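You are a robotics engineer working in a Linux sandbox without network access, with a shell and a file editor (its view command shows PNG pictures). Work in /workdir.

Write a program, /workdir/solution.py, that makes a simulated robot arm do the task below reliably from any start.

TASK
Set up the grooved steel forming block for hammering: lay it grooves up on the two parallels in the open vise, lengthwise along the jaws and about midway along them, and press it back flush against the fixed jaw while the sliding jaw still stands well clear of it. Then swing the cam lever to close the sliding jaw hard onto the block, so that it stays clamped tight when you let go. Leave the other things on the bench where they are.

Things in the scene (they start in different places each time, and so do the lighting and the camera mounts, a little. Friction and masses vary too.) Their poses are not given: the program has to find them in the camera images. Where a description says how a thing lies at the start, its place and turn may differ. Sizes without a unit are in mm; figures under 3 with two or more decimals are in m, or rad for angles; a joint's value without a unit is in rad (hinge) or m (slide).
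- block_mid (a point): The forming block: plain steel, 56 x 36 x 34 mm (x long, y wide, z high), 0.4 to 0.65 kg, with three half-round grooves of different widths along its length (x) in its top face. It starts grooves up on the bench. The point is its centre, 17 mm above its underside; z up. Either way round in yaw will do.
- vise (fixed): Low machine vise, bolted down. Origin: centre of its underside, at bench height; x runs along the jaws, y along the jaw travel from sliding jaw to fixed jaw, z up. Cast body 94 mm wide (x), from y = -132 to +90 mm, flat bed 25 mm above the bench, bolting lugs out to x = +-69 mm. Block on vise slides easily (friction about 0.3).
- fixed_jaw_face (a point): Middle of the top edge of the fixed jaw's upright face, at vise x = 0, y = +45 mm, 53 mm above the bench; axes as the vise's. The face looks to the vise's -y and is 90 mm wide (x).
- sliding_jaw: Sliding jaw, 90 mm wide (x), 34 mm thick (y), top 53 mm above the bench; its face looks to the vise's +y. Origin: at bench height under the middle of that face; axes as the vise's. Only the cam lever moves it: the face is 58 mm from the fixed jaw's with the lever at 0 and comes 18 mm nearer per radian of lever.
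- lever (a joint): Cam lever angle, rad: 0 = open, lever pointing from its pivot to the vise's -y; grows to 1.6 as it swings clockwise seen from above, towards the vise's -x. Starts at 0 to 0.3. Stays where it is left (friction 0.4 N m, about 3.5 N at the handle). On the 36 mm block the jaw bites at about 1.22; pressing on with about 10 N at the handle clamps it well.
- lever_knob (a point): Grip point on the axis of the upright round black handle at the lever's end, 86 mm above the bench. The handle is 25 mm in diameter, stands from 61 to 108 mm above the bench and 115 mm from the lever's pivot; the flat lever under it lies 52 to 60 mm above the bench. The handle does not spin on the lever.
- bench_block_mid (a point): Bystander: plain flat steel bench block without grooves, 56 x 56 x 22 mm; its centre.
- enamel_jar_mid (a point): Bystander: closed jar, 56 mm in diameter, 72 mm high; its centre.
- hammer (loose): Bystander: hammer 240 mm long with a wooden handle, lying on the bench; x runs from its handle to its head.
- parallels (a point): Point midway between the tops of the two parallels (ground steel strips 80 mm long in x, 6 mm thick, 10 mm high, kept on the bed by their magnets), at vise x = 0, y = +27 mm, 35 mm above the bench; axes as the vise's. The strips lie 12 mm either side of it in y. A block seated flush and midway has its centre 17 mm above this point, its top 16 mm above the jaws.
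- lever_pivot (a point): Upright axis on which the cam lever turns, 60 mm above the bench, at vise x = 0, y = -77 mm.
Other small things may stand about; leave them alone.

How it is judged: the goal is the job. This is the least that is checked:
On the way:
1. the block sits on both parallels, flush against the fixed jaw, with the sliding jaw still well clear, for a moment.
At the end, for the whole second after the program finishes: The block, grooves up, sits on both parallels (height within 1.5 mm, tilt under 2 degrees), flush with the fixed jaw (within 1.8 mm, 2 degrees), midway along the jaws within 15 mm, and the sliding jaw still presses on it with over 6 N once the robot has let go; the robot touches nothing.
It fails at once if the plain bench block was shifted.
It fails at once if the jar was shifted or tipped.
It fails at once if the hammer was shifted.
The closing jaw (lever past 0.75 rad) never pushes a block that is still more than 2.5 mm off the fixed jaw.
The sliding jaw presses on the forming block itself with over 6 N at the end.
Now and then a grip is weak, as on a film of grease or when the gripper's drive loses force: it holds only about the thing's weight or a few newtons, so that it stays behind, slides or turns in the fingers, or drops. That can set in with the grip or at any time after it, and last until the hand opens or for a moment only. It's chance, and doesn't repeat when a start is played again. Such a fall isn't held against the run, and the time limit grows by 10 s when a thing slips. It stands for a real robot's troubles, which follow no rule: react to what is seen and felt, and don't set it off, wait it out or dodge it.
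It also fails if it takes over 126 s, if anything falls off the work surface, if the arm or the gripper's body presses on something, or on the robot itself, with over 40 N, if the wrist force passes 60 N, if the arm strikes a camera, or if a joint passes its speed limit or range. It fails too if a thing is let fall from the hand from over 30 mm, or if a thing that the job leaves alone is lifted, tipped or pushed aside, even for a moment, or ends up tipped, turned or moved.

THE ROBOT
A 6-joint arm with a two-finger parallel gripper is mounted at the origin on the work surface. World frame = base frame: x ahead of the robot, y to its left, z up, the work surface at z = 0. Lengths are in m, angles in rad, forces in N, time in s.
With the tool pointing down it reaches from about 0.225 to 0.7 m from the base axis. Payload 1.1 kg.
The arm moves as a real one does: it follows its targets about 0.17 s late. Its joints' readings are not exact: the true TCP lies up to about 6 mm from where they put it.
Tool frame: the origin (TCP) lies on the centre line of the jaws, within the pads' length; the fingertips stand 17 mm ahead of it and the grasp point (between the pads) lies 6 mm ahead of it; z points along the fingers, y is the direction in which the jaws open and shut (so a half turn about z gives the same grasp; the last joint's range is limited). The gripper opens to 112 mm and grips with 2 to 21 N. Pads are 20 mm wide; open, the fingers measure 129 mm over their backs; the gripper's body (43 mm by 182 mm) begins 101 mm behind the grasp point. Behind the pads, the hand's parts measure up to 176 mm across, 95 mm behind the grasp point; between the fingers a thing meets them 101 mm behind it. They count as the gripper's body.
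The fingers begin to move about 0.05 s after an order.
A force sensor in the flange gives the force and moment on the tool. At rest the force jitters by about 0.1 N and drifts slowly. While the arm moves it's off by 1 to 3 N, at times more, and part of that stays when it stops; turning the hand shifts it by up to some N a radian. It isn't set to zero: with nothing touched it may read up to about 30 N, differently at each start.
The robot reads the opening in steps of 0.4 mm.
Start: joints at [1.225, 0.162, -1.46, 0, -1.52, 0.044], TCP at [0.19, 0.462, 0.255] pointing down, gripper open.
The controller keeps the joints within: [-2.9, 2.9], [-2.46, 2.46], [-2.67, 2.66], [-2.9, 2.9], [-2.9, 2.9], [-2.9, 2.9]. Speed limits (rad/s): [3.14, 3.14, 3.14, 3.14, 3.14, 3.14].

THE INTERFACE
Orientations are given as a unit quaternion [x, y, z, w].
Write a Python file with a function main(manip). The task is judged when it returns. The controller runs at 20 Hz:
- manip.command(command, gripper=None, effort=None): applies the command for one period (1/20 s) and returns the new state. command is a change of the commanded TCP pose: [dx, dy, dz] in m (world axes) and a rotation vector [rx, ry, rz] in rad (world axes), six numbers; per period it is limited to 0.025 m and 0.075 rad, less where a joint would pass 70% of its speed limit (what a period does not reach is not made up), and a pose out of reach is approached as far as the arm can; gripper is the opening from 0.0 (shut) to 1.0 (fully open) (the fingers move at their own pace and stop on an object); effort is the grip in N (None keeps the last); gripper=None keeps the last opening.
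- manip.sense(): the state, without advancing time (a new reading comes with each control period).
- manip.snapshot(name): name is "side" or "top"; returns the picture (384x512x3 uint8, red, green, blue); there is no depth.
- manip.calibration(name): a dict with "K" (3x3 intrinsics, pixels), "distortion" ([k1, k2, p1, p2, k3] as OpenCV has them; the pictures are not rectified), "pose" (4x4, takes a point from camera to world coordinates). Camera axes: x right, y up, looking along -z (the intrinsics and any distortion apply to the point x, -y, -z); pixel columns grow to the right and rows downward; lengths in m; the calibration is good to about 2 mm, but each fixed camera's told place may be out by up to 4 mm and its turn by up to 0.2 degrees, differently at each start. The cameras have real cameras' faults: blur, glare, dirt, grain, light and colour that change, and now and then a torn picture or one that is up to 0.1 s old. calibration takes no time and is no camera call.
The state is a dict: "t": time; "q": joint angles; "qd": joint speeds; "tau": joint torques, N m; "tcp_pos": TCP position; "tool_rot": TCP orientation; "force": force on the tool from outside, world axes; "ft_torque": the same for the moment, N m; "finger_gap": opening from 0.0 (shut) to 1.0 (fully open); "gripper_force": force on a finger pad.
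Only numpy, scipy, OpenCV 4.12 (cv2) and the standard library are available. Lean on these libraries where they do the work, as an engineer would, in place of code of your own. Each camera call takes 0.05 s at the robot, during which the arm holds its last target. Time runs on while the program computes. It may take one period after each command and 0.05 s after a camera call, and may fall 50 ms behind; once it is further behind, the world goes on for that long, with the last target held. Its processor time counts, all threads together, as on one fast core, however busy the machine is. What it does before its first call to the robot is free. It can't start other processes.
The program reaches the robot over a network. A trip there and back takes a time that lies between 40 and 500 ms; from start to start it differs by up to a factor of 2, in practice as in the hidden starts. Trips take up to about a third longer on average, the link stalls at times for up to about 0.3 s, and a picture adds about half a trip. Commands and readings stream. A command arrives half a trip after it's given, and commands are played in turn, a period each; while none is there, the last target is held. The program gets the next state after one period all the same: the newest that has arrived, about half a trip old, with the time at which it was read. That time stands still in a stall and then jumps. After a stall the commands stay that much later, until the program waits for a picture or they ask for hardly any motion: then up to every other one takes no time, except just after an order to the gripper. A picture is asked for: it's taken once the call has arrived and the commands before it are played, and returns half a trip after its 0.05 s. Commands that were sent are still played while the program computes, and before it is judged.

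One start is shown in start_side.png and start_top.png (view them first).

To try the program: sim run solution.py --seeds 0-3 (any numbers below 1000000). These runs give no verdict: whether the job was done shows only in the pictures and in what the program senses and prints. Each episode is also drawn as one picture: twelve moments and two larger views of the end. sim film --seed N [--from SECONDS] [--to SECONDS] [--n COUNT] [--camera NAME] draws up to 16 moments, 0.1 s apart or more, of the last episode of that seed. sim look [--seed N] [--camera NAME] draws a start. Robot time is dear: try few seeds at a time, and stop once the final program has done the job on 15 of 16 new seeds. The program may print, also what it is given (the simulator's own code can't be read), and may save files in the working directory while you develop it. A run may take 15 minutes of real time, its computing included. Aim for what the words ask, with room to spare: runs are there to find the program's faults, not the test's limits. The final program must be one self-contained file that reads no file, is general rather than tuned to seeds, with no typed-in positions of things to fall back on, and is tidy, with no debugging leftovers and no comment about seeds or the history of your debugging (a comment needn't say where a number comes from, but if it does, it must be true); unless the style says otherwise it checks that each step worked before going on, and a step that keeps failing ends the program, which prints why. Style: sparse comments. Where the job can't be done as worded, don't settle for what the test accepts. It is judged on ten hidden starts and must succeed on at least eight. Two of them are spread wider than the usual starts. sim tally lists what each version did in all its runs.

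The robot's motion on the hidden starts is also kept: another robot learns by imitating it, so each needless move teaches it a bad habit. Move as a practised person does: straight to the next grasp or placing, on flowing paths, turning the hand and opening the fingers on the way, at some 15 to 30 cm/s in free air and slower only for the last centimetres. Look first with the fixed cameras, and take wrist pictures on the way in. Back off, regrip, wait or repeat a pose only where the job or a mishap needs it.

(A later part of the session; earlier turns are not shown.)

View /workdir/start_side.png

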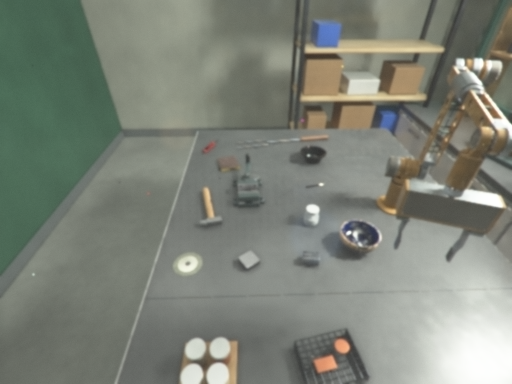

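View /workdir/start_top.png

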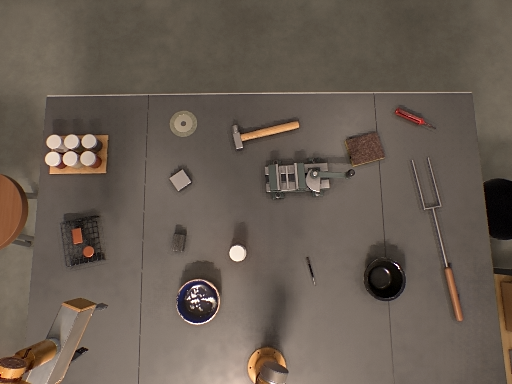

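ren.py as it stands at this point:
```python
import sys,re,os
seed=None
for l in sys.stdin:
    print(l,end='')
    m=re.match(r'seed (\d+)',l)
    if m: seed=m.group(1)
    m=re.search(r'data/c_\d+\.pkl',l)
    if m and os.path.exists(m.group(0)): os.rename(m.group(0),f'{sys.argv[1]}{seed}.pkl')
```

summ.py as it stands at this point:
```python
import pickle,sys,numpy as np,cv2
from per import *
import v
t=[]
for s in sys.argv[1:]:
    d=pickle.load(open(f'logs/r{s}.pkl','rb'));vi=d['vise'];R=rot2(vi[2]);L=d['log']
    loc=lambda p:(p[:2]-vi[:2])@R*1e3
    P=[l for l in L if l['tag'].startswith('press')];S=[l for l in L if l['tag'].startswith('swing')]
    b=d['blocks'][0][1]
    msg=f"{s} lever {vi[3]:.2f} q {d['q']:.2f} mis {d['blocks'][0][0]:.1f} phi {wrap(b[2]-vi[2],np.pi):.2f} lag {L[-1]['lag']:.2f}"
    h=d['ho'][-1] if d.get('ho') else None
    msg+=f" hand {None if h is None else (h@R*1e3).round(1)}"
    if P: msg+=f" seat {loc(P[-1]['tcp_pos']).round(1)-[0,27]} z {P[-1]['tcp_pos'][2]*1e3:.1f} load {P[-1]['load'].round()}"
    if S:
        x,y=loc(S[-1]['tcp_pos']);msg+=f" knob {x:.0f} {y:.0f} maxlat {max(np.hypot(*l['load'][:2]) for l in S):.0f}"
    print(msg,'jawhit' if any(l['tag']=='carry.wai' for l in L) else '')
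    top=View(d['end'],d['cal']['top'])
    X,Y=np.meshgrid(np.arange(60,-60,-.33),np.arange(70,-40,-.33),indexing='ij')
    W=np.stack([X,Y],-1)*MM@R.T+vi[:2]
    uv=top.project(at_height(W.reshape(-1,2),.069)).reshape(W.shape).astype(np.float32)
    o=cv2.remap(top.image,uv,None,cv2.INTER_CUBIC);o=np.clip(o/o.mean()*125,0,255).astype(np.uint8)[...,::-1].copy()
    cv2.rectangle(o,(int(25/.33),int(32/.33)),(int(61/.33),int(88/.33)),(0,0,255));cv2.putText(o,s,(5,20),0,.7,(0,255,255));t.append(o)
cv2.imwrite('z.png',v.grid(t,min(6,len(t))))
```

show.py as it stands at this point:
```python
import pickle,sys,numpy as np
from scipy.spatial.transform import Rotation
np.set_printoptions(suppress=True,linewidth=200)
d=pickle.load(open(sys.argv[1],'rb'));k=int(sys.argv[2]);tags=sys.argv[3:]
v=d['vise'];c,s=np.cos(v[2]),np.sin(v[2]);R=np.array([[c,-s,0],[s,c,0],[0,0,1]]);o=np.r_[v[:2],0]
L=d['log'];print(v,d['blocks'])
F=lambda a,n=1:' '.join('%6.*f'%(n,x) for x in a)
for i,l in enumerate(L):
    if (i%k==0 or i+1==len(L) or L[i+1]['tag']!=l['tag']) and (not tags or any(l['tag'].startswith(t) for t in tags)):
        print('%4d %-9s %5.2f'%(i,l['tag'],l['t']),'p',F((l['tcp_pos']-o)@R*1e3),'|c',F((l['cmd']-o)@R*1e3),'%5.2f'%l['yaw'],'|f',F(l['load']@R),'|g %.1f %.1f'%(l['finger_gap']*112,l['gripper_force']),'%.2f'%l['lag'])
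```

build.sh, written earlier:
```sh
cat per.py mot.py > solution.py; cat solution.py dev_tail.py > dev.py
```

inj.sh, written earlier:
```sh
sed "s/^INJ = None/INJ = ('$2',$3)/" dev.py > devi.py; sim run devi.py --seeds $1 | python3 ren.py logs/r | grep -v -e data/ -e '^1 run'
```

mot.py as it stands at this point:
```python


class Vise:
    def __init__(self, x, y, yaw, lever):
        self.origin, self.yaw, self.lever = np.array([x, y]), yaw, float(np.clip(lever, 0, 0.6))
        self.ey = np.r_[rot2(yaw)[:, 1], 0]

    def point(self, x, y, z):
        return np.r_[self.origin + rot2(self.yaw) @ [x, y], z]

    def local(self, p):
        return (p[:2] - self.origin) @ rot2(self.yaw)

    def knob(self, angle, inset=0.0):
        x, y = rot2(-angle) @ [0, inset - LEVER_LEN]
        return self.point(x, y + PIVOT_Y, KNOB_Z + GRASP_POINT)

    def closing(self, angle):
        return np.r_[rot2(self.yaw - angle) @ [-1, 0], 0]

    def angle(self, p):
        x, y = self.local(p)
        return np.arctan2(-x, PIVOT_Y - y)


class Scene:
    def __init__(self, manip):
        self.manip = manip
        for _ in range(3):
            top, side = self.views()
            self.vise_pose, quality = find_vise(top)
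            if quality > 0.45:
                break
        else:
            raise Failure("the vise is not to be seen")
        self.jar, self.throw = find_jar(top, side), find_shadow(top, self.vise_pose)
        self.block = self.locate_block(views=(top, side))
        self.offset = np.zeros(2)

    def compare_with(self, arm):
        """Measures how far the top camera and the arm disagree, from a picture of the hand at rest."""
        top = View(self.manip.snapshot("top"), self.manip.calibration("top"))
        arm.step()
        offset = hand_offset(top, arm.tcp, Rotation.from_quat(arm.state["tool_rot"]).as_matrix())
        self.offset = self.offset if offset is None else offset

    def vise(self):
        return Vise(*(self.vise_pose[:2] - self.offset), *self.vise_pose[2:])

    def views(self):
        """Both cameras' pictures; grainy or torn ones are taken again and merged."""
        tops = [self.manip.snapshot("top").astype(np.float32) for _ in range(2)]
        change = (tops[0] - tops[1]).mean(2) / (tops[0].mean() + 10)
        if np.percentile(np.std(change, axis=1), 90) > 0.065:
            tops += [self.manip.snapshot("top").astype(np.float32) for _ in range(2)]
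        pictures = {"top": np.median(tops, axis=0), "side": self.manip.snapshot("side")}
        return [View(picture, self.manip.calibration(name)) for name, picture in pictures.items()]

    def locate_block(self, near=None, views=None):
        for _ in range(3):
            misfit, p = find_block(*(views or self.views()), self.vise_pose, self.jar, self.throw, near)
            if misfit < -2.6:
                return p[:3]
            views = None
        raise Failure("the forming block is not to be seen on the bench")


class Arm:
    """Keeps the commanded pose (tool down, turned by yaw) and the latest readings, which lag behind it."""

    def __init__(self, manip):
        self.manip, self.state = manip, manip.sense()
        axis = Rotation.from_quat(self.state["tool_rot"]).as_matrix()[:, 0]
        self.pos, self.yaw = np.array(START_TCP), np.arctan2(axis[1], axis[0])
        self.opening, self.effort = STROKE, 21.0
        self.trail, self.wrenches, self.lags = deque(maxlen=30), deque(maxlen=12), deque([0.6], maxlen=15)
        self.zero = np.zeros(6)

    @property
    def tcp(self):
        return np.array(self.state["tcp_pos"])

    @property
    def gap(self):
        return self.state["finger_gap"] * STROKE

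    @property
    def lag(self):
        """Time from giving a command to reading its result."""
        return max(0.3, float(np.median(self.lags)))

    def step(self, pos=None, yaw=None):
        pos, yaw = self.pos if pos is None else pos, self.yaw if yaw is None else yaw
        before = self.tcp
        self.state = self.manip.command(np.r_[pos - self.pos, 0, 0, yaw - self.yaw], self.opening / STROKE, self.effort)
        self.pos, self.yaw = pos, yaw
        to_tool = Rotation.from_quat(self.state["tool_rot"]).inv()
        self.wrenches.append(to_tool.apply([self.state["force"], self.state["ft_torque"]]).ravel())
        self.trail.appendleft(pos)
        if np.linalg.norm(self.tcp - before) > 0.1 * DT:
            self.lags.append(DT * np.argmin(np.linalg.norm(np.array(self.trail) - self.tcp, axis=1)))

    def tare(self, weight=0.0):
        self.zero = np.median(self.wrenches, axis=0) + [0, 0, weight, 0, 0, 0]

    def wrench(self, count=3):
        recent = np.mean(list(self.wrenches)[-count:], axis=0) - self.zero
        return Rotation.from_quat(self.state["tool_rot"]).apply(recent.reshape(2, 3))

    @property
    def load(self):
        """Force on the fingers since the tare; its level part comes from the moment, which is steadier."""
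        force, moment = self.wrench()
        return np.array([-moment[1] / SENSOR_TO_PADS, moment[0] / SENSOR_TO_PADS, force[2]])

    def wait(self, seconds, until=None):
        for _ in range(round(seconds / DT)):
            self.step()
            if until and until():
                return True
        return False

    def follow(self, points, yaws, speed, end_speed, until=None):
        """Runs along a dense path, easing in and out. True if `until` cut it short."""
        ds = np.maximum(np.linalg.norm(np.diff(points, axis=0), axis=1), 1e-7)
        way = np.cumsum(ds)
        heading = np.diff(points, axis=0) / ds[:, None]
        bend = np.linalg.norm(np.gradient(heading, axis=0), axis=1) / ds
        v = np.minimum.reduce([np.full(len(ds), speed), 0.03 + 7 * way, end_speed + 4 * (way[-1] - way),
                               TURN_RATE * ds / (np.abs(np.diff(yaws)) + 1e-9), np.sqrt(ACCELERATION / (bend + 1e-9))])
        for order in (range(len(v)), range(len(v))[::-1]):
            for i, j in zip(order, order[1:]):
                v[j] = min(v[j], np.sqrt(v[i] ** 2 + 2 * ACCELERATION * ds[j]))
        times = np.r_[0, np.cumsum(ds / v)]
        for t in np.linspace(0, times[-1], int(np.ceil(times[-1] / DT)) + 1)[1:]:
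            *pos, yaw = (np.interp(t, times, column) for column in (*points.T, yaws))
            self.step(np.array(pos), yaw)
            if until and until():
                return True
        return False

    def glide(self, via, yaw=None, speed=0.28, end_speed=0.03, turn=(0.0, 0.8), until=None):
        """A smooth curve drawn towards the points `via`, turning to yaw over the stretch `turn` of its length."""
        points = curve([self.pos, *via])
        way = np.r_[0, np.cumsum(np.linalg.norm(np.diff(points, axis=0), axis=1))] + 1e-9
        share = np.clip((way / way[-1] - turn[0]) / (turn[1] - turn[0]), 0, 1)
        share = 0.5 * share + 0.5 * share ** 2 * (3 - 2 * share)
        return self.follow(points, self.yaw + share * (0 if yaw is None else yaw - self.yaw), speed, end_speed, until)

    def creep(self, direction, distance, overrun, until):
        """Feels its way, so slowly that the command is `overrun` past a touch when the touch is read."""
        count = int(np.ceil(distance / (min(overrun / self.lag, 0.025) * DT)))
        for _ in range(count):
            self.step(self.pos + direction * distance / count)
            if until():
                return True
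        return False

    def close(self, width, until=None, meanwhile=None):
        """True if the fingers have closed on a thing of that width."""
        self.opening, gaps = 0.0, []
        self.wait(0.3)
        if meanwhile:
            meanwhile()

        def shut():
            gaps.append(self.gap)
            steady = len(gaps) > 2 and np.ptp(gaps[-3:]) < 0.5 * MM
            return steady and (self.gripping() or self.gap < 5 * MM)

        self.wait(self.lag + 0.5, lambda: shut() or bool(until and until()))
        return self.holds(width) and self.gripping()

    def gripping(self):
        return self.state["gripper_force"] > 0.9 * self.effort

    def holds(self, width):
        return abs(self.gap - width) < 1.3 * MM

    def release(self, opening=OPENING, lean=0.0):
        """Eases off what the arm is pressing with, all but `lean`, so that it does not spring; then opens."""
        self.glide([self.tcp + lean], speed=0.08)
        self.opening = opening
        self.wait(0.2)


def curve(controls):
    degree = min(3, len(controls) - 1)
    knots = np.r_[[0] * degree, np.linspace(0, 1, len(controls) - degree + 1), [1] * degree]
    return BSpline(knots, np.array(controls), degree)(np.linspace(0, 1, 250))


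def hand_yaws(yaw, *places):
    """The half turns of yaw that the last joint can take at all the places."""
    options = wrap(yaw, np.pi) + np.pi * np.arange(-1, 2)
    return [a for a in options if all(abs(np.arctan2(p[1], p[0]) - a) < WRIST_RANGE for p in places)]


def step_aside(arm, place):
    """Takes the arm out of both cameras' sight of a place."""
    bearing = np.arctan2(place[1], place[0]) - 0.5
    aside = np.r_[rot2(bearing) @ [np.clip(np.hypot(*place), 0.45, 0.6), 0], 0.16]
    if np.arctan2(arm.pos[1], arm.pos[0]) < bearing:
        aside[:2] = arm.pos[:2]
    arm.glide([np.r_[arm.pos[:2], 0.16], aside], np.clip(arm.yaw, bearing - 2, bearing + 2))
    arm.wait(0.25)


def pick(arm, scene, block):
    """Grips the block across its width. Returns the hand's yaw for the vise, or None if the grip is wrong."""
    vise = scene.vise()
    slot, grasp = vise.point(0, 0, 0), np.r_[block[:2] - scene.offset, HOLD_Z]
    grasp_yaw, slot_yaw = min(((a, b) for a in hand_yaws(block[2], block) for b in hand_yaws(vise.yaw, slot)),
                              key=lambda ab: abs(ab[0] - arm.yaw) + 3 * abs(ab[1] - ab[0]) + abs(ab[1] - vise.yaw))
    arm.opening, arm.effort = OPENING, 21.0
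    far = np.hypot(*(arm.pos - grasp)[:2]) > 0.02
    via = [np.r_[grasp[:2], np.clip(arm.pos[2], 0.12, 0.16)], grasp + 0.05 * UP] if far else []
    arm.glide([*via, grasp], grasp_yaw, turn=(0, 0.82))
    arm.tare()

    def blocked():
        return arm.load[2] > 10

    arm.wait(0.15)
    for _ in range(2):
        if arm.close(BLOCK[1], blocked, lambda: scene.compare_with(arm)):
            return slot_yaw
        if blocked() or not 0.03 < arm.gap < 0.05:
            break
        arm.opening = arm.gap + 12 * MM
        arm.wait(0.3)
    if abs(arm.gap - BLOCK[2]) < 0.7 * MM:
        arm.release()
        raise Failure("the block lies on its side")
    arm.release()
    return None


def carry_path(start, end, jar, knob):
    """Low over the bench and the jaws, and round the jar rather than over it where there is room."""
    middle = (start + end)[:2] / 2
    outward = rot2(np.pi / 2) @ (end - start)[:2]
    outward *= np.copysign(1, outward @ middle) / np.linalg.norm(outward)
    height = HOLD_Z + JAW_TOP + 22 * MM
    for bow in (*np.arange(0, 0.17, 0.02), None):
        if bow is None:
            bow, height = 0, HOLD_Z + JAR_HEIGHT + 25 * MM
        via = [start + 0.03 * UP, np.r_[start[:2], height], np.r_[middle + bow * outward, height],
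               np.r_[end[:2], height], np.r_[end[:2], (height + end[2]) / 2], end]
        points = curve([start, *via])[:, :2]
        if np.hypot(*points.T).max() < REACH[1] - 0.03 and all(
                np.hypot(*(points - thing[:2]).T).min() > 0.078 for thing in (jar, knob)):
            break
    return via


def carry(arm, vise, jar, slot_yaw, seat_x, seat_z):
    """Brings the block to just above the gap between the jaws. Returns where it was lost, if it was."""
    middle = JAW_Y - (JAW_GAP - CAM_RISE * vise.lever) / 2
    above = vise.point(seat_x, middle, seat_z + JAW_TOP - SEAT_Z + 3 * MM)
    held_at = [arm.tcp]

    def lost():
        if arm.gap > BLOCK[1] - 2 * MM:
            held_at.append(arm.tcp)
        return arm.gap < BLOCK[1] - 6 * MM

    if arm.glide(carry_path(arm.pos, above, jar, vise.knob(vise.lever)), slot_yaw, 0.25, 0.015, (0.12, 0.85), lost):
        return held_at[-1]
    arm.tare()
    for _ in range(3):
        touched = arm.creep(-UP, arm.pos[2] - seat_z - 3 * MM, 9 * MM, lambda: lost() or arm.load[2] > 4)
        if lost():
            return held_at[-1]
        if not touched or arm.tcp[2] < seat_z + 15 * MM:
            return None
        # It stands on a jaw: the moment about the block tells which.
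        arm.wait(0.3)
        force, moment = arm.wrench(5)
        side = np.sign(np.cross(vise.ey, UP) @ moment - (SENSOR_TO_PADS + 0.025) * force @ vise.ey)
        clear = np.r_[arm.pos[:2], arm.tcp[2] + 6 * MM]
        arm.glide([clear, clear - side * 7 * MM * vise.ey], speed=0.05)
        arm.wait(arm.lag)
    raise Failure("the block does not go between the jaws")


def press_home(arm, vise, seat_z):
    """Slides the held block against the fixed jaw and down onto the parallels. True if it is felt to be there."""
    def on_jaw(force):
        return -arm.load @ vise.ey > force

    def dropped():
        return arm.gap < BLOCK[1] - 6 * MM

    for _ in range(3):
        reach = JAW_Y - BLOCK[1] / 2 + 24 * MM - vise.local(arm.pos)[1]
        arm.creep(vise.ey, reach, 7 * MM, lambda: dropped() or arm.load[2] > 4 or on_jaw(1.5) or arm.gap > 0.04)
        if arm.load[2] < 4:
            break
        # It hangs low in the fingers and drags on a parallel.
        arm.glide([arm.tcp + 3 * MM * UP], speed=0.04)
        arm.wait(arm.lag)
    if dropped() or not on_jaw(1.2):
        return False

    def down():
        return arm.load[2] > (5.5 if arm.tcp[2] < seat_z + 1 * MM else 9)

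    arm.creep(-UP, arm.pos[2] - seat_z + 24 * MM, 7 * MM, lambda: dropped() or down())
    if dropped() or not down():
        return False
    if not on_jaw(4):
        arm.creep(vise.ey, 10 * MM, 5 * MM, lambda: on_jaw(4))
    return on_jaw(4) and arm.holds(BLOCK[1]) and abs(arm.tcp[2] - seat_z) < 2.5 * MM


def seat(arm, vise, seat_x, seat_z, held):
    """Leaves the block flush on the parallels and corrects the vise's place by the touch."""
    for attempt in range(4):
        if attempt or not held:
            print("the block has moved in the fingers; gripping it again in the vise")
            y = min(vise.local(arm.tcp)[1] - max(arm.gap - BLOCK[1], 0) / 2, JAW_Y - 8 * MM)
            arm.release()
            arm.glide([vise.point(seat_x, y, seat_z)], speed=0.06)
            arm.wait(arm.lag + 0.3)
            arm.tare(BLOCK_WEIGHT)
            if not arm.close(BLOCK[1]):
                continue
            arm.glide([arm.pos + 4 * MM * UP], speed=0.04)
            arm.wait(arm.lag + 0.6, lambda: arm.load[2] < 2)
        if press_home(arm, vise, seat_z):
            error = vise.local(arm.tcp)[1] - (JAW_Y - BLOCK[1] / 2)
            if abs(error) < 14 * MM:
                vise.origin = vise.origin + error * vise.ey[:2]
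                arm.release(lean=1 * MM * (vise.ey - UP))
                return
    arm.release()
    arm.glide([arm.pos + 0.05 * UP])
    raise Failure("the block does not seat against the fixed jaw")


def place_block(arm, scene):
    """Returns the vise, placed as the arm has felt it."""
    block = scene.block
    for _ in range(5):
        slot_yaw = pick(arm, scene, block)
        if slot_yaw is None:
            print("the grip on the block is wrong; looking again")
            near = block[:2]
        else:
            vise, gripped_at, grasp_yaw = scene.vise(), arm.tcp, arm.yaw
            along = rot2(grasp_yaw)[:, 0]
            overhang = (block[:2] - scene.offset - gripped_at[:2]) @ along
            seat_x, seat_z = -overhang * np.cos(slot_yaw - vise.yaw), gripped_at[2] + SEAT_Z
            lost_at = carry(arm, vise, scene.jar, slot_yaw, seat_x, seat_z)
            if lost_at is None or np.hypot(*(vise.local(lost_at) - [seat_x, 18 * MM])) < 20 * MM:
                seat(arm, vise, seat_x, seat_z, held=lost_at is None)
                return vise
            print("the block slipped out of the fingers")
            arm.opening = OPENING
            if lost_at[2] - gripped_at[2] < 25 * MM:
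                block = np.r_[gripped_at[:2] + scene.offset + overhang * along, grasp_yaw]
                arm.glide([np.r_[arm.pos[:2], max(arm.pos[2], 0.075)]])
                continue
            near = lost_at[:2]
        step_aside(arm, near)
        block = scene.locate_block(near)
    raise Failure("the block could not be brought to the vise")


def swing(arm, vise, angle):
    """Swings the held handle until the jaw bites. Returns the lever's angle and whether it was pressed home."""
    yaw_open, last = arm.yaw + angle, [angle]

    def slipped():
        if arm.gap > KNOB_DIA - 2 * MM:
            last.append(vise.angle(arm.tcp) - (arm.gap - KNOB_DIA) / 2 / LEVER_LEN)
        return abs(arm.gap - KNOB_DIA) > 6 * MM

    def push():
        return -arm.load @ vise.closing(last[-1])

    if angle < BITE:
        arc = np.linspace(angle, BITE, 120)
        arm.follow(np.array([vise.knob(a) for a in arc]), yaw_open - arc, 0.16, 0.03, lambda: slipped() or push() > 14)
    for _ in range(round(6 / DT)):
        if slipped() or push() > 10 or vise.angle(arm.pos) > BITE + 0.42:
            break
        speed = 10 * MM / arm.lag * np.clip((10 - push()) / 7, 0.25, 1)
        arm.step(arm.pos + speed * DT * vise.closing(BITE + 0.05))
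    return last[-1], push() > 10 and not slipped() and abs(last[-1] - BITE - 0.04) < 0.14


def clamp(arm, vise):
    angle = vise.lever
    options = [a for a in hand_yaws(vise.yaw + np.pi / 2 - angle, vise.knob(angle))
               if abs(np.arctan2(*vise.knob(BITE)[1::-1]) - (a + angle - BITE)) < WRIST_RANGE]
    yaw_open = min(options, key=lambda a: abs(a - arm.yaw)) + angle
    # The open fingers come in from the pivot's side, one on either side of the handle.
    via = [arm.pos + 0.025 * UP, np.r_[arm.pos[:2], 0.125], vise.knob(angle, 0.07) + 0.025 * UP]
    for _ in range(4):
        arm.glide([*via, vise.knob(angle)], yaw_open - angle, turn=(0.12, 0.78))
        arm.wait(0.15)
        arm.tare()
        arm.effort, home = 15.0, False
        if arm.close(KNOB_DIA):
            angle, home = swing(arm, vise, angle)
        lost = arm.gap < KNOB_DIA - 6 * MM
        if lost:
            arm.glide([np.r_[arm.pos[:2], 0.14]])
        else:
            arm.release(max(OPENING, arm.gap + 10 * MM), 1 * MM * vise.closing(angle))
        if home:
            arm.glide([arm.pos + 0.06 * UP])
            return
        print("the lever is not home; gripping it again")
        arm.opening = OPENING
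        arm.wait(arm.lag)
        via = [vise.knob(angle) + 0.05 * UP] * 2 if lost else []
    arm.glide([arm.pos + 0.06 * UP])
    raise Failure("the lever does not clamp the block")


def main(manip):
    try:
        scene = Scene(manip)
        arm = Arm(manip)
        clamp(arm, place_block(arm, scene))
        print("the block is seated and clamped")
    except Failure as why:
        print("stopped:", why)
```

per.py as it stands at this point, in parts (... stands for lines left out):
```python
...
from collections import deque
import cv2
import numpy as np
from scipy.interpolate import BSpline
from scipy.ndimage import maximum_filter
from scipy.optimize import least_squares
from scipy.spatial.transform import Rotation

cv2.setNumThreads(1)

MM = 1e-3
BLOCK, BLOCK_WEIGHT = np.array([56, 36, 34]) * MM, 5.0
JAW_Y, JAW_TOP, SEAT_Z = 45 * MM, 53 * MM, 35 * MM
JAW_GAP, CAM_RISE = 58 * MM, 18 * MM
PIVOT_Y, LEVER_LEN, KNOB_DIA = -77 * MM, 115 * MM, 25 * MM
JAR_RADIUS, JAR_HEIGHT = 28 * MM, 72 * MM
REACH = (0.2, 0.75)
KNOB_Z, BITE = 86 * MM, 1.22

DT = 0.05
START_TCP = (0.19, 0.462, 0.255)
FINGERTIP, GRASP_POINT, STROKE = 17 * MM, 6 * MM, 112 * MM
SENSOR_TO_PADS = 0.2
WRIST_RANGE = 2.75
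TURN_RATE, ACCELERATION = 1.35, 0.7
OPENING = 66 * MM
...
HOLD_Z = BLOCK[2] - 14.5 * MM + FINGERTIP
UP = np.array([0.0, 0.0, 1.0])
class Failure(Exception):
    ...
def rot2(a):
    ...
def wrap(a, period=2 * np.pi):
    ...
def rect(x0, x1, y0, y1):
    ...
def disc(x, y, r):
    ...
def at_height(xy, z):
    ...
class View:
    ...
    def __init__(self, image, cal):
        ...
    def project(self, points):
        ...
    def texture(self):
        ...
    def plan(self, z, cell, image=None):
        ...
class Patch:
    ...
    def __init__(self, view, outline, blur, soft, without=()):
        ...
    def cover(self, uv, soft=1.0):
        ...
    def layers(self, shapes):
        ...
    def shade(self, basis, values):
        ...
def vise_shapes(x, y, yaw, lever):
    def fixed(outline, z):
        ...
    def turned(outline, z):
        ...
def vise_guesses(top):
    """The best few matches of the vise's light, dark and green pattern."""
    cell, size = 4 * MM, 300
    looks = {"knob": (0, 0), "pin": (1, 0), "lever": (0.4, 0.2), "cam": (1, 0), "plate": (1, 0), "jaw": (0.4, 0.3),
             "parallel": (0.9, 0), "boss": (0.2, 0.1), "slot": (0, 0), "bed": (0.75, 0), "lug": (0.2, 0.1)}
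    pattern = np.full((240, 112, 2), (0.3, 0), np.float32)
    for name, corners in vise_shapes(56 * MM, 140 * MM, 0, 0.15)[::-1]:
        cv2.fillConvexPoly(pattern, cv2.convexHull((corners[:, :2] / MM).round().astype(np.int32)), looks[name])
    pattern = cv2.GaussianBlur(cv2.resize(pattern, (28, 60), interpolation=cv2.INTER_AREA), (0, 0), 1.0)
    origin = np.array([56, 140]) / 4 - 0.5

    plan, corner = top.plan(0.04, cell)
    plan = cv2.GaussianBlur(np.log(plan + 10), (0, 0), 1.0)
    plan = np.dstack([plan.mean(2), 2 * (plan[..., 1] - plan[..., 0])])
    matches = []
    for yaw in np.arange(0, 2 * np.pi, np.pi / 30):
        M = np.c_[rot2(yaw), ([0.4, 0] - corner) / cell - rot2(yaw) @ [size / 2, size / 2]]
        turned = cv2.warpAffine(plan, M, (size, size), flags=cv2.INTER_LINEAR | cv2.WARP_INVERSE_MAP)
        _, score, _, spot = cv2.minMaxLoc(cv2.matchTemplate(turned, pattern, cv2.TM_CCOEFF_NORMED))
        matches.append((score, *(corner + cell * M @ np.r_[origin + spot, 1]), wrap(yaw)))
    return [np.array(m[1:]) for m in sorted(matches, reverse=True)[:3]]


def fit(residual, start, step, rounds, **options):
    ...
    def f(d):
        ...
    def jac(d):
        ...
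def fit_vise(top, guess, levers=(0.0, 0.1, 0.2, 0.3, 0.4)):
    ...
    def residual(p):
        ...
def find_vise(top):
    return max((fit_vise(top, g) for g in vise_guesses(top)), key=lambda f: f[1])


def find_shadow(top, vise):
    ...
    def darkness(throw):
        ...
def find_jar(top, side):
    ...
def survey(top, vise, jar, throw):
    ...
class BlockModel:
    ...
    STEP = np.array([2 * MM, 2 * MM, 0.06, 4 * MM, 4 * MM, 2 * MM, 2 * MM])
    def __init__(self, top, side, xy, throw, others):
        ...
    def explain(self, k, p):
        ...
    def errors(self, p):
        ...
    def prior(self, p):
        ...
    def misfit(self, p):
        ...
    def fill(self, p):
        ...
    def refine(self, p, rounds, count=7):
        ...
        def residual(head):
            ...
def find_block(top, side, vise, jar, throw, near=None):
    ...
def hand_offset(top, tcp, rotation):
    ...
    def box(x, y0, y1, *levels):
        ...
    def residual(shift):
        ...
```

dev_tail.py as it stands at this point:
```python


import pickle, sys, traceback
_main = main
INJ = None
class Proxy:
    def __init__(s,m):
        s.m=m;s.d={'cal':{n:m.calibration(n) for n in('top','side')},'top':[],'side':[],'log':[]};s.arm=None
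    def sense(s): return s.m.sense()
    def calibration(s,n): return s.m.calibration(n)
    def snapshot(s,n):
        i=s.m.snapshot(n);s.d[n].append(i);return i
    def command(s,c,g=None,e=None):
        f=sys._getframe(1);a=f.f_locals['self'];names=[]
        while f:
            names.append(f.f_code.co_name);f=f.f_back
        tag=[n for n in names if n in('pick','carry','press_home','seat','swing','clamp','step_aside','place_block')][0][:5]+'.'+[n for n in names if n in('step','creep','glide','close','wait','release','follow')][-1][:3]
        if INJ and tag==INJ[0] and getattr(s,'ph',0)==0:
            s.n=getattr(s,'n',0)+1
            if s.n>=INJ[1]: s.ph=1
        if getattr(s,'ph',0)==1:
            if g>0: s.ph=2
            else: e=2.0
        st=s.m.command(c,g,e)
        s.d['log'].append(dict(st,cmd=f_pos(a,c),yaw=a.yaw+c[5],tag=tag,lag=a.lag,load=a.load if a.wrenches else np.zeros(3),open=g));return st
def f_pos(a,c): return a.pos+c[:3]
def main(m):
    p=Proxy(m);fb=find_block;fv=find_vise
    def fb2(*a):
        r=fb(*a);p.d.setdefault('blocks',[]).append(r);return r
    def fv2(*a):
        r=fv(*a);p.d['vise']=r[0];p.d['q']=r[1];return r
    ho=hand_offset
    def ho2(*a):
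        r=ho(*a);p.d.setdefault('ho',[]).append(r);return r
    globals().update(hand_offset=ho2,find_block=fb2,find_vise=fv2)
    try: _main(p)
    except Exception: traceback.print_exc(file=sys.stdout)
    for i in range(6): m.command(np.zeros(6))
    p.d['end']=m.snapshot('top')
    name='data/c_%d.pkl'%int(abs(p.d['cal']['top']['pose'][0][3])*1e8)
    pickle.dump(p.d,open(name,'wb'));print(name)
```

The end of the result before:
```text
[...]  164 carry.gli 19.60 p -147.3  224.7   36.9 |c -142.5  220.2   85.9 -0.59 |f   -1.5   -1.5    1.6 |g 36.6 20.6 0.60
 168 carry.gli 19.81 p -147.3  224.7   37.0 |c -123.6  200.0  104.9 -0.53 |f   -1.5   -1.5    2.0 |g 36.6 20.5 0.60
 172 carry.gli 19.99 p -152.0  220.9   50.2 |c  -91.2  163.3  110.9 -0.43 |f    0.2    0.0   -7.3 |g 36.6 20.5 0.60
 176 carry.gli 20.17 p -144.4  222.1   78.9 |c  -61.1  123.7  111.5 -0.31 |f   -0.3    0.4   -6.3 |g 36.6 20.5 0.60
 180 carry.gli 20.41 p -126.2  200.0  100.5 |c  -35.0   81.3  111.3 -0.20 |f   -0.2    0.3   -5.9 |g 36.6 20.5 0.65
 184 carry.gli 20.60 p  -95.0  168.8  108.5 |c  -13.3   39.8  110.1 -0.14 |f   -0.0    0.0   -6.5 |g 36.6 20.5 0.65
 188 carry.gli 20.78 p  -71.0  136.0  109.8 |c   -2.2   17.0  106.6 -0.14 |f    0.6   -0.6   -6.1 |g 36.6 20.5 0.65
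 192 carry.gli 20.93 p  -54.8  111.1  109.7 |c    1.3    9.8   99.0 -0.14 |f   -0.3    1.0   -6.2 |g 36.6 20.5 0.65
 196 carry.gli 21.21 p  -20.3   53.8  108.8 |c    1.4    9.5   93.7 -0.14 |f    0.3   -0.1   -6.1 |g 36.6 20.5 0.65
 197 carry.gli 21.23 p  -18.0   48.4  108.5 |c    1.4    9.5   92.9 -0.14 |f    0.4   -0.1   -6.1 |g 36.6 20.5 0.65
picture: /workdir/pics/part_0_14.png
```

```bash
cd /workdir; python3 - <<'E'
s=open('mot.py').read()
def rep(a,b):
    global s
    assert s.count(a)==1,(a,s.count(a))
    s=s.replace(a,b)
rep("        self.offset = np.zeros(2)\n","        self.offset, self.compared = np.zeros(2), False\n")
rep("        self.offset = self.offset if offset is None else offset\n","        if offset is not None:\n            self.offset, self.compared = offset, True\n")
rep('''def carry(arm, vise, jar, slot_yaw, seat_x, seat_z):
    """Brings the block to just above the gap between the jaws. Returns where it was lost, if it was."""
    middle = JAW_Y - (JAW_GAP - CAM_RISE * vise.lever) / 2
    above = vise.point(seat_x, middle,''','''def carry(arm, scene, vise, slot_yaw, seat_x, seat_z):
    """Lowers the block between the jaws to just above the parallels. Returns where it was lost, if it was."""
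    # Over both parallels if the vise's place is well known, otherwise midway between the jaws.
    entry = SEAT_Y - 6 * MM if scene.compared else JAW_Y - (JAW_GAP - CAM_RISE * vise.lever) / 2
    above = vise.point(seat_x, entry,''')
rep("carry_path(arm.pos, above, jar, vise.knob(vise.lever)), slot_yaw, 0.25, 0.015, (0.12, 0.85), lost):","path, slot_yaw, 0.25, 0.015, (0.12, 0.85), lost):")
rep("    if arm.glide(path","    path = carry_path(arm.pos, above, scene.jar, vise.knob(vise.lever))\n    if arm.glide(path")
rep("carry(arm, vise, scene.jar, slot_yaw,","carry(arm, scene, vise, slot_yaw,")
rep("reach = JAW_Y - BLOCK[1] / 2 + 24 * MM","reach = SEAT_Y + 24 * MM")
rep("- (JAW_Y - BLOCK[1] / 2)","- SEAT_Y")
a=s.index("def seat(");b=s.index("        if press_home(")
s=s[:a]+'''def regrip(arm, vise, seat_x, seat_z):
    """Takes hold of the block again between the jaws. True if it is held squarely."""
    loose = not arm.holds(BLOCK[1])
    arm.opening = 80 * MM
    arm.glide([np.r_[arm.pos[:2], max(arm.pos[2], arm.tcp[2])]], speed=0.08)
    arm.wait(0.4)
    arm.glide([vise.point(seat_x, SEAT_Y - 9 * MM, seat_z)], speed=0.06)
    arm.wait(arm.lag + 0.3)
    arm.tare()
    y = SEAT_Y
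    if loose:
        # It may have tipped off a parallel: one finger pushes it upright against the fixed jaw.
        arm.creep(vise.ey, 55 * MM, 10 * MM, lambda: -arm.load @ vise.ey > 5)
        arm.wait(arm.lag)
        y = vise.local(arm.tcp)[1] - (arm.gap - BLOCK[1]) / 2
    arm.glide([vise.point(seat_x, y - 1 * MM, seat_z)], speed=0.06)
    arm.wait(arm.lag + 0.3)
    arm.tare(BLOCK_WEIGHT)
    if not arm.close(BLOCK[1]):
        return False
    arm.glide([arm.pos + 4 * MM * UP], speed=0.04)
    arm.wait(arm.lag + 0.6, lambda: arm.load[2] < 2)
    return True


def seat(arm, vise, seat_x, seat_z, held):
    """Leaves the block flush on the parallels and corrects the vise's place by the touch."""
    for attempt in range(4):
        if attempt or not held:
            print("the block has moved in the fingers; gripping it again in the vise")
            if not regrip(arm, vise, seat_x, seat_z):
                continue
'''+s[b:]
rep('''    return last[-1], push() > 10 and not slipped() and abs(last[-1] - BITE - 0.04) < 0.14''','''    home = push() > 10 and not slipped() and abs(last[-1] - BITE - 0.04) < 0.14
    if not home:
        for _ in range(round((arm.lag + 0.2) / DT)):
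            arm.step()
            slipped()
    return last[-1], home''')
rep("1 * MM * vise.closing(angle))","3 * MM * vise.closing(angle))")
open('mot.py','w').write(s)
s=open('per.py').read()
rep("JAW_Y, JAW_TOP, SEAT_Z = 45 * MM, 53 * MM, 35 * MM","JAW_Y, JAW_TOP, SEAT_Y, SEAT_Z = 45 * MM, 53 * MM, 27 * MM, 35 * MM")
rep('''    return [np.array(m[1:]) for m in sorted(matches, reverse=True)[:3]]''','''    return [np.array(m[1:]) for m in sorted(matches, reverse=True) if REACH[0] < np.hypot(*m[1:3]) < REACH[1]]''')
rep("The best few matches of the vise's light, dark and green pattern.","Matches of the vise's light, dark and green pattern, the best first.")
rep('''    return max((fit_vise(top, g) for g in vise_guesses(top)), key=lambda f: f[1])''','''    fits = []
    for guess in vise_guesses(top)[:12]:
        fits.append(fit_vise(top, guess))
        if len(fits) > 1 and max(quality for _, quality in fits) > 0.55:
            break
    return max(fits, key=lambda f: f[1], default=(None, 0))''')
open('per.py','w').write(s)
s=open('dev_tail.py').read()
rep("('pick','carry'","('pushtest','regrip','pick','carry'")
rep("def main(m):","""PUSH = False
def pushtest(arm,vise):
    arm.opening=0;arm.effort=21
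    arm.glide([vise.point(-.05,.025,.15),vise.point(-.05,.025,.075)],vise.yaw+np.pi/2);arm.wait(1.2);arm.tare()
    ex=np.r_[rot2(vise.yaw)[:,0],0];arm.creep(ex,.045,.004,lambda:-arm.load@ex>22);arm.wait(.7)
    arm.glide([arm.tcp-.005*ex]);arm.wait(.5);arm.glide([arm.pos+.05*UP])
_clamp=clamp
def clamp(arm,vise):
    _clamp(arm,vise)
    if PUSH: arm.wait(1.5);pushtest(arm,vise)
def main(m):""")
open('dev_tail.py','w').write(s)
E
sh build.sh; sh inj.sh 14 carry.cre 12; sh inj.sh 17 carry.cre 1;  sh inj.sh 16 swing.fol 8;  sed "s/^PUSH = False/PUSH = True/" dev.py > devi.py; sim run devi.py --seeds 18 | python3 ren.py logs/r; python3 summ.py 14 17 16 18; python3 show.py logs/r18.pkl 6 pusht.cre
```

View /workdir/z.png

```text
seed 14: ran (32.12 s, 1.17 s of it while the program computed)
  peaks (forces smoothed over 0.04 s; joint_speed as a share of its limit): {'wrist_N': 22.89, 'joint_speed': 0.51}
  printed:
    the block has moved in the fingers; gripping it again in the vise
    the block is seated and clamped
seed 14 drawn, picture: /workdir/pics/film_44_14.png
seed 17: ran (32.95 s, 1.07 s of it while the program computed)
  peaks (forces smoothed over 0.04 s; joint_speed as a share of its limit): {'wrist_N': 14.7, 'joint_speed': 0.51}
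  printed:
    the block has moved in the fingers; gripping it again in the vise
    the block is seated and clamped
seed 17 drawn, picture: /workdir/pics/film_45_17.png
seed 16: ran (31.63 s, 1.08 s of it while the program computed)
  peaks (forces smoothed over 0.04 s; joint_speed as a share of its limit): {'wrist_N': 17.68, 'joint_speed': 0.58}
  printed:
    the lever is not home; gripping it again
    the block is seated and clamped
seed 16 drawn, picture: /workdir/pics/film_46_16.png
seed 18: ran (35.29 s, 1.07 s of it while the program computed)
  peaks (forces smoothed over 0.04 s; joint_speed as a share of its limit): {'wrist_N': 26.58, 'joint_speed': 0.53}
  printed:
    the block is seated and clamped
    data/c_39729609.pkl
seed 18 drawn, picture: /workdir/pics/film_47_18.png
1 run
14 lever 0.13 q 0.70 mis -5.0 phi -0.66 lag 0.70 hand [-1.9  7.6] seat [-1.6 -6.4] z 72.3 load [-1. -5.  5.] knob -109 -120 maxlat 10 
17 lever 0.05 q 0.72 mis -4.0 phi -0.78 lag 0.70 hand [-5.6  6.2] seat [ 1.4 -7.9] z 72.1 load [-3. -7.  5.] knob -104 -122 maxlat 10 
16 lever 0.29 q 0.68 mis -4.5 phi 0.22 lag 0.80 hand [-2.8  2.3] seat [ 2.7 -0.1] z 72.2 load [-5. -8.  5.] knob -106 -114 maxlat 10 
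18 lever 0.03 q 0.69 mis -5.2 phi 0.71 lag 0.65 hand [-2.1  5.1] seat [ 5.8 -5.2] z 72.1 load [ -6. -10.   5.] knob -107 -121 maxlat 11 
[ 0.60062296  0.00684266 -0.24002938  0.03257549] [(np.float64(-5.180430428218793), array([ 0.44072805,  0.24804992,  0.47025743,  0.0290904 , -0.01467818,  0.00163179, -0.00069066]))]
 426 pusht.cre 25.01 p  -48.2   20.4   75.5 |c  -47.3   19.8   75.0  1.33 |f    0.0   -0.0    0.1 |g 0.4 0.0 0.65
 432 pusht.cre 25.32 p  -48.1   20.2   75.5 |c  -45.5   19.8   75.0  1.33 |f    0.0   -0.0    0.4 |g 0.4 0.0 0.65
 438 pusht.cre 25.62 p  -48.2   19.9   74.4 |c  -43.6   19.8   75.0  1.33 |f    0.0    0.0    0.5 |g 0.4 0.0 0.65
 444 pusht.cre 25.92 p  -46.3   20.0   74.7 |c  -41.8   19.8   75.0  1.33 |f   -0.0   -0.0    0.6 |g 0.4 0.0 0.65
 450 pusht.cre 26.23 p  -43.9   20.2   75.4 |c  -40.0   19.8   75.0  1.33 |f    0.0   -0.0    0.1 |g 0.4 0.0 0.65
 456 pusht.cre 26.52 p  -42.0   20.3   75.4 |c  -38.1   19.8   75.0  1.33 |f    0.0    0.0   -0.0 |g 0.4 0.0 0.65
 462 pusht.cre 26.82 p  -40.1   20.3   75.5 |c  -36.3   19.8   75.0  1.33 |f    0.0    0.0    0.2 |g 0.4 0.0 0.65
 468 pusht.cre 27.02 p  -38.9   20.3   75.5 |c  -34.5   19.8   75.0  1.33 |f    0.0   -0.0    0.1 |g 0.4 0.0 0.65
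 474 pusht.cre 27.39 p  -36.6   20.3   75.5 |c  -32.6   19.8   75.0  1.33 |f    0.1    0.0   -0.4 |g 0.4 0.0 0.65
 480 pusht.cre 27.71 p  -35.0   20.3   75.5 |c  -30.8   19.8   75.0  1.33 |f    0.1    0.1   -0.7 |g 0.4 0.0 0.65
 486 pusht.cre 28.02 p  -33.3   20.3   75.4 |c  -28.9   19.8   75.0  1.33 |f   -0.0   -0.0    0.3 |g 0.4 0.2 0.65
 492 pusht.cre 28.28 p  -33.2   20.3   75.2 |c  -27.1   19.8   75.0  1.33 |f   -2.4   -0.2    1.3 |g 0.4 1.8 0.65
 498 pusht.cre 28.61 p  -33.1   20.4   74.9 |c  -25.3   19.8   75.0  1.33 |f   -6.6   -0.5    3.3 |g 0.4 3.7 0.65
 504 pusht.cre 28.90 p  -33.1   20.5   74.8 |c  -23.4   19.8   75.0  1.33 |f   -9.0   -0.7    4.9 |g 0.4 4.9 0.65
 510 pusht.cre 29.18 p  -33.0   20.5   74.8 |c  -21.6   19.8   75.0  1.33 |f  -11.5   -1.0    6.7 |g 0.4 6.2 0.65
 516 pusht.cre 29.43 p  -32.9   20.6   74.4 |c  -19.8   19.8   75.0  1.33 |f  -13.5   -1.3    8.4 |g 0.4 7.0 0.65
 522 pusht.cre 29.83 p  -32.8   20.6   74.4 |c  -17.9   19.8   75.0  1.33 |f  -16.6   -1.6   10.2 |g 0.4 8.7 0.65
 528 pusht.cre 30.13 p  -32.7   20.6   74.5 |c  -16.1   19.8   75.0  1.33 |f  -19.2   -2.0   11.9 |g 0.4 10.0 0.65
 534 pusht.cre 30.41 p  -32.5   20.7   74.2 |c  -14.3   19.8   75.0  1.33 |f  -21.5   -2.2   13.5 |g 0.4 10.9 0.65
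 536 pusht.cre 30.52 p  -32.5   20.7   74.3 |c  -13.6   19.8   75.0  1.33 |f  -21.8   -2.2   13.3 |g 0.4 11.4 0.65
```

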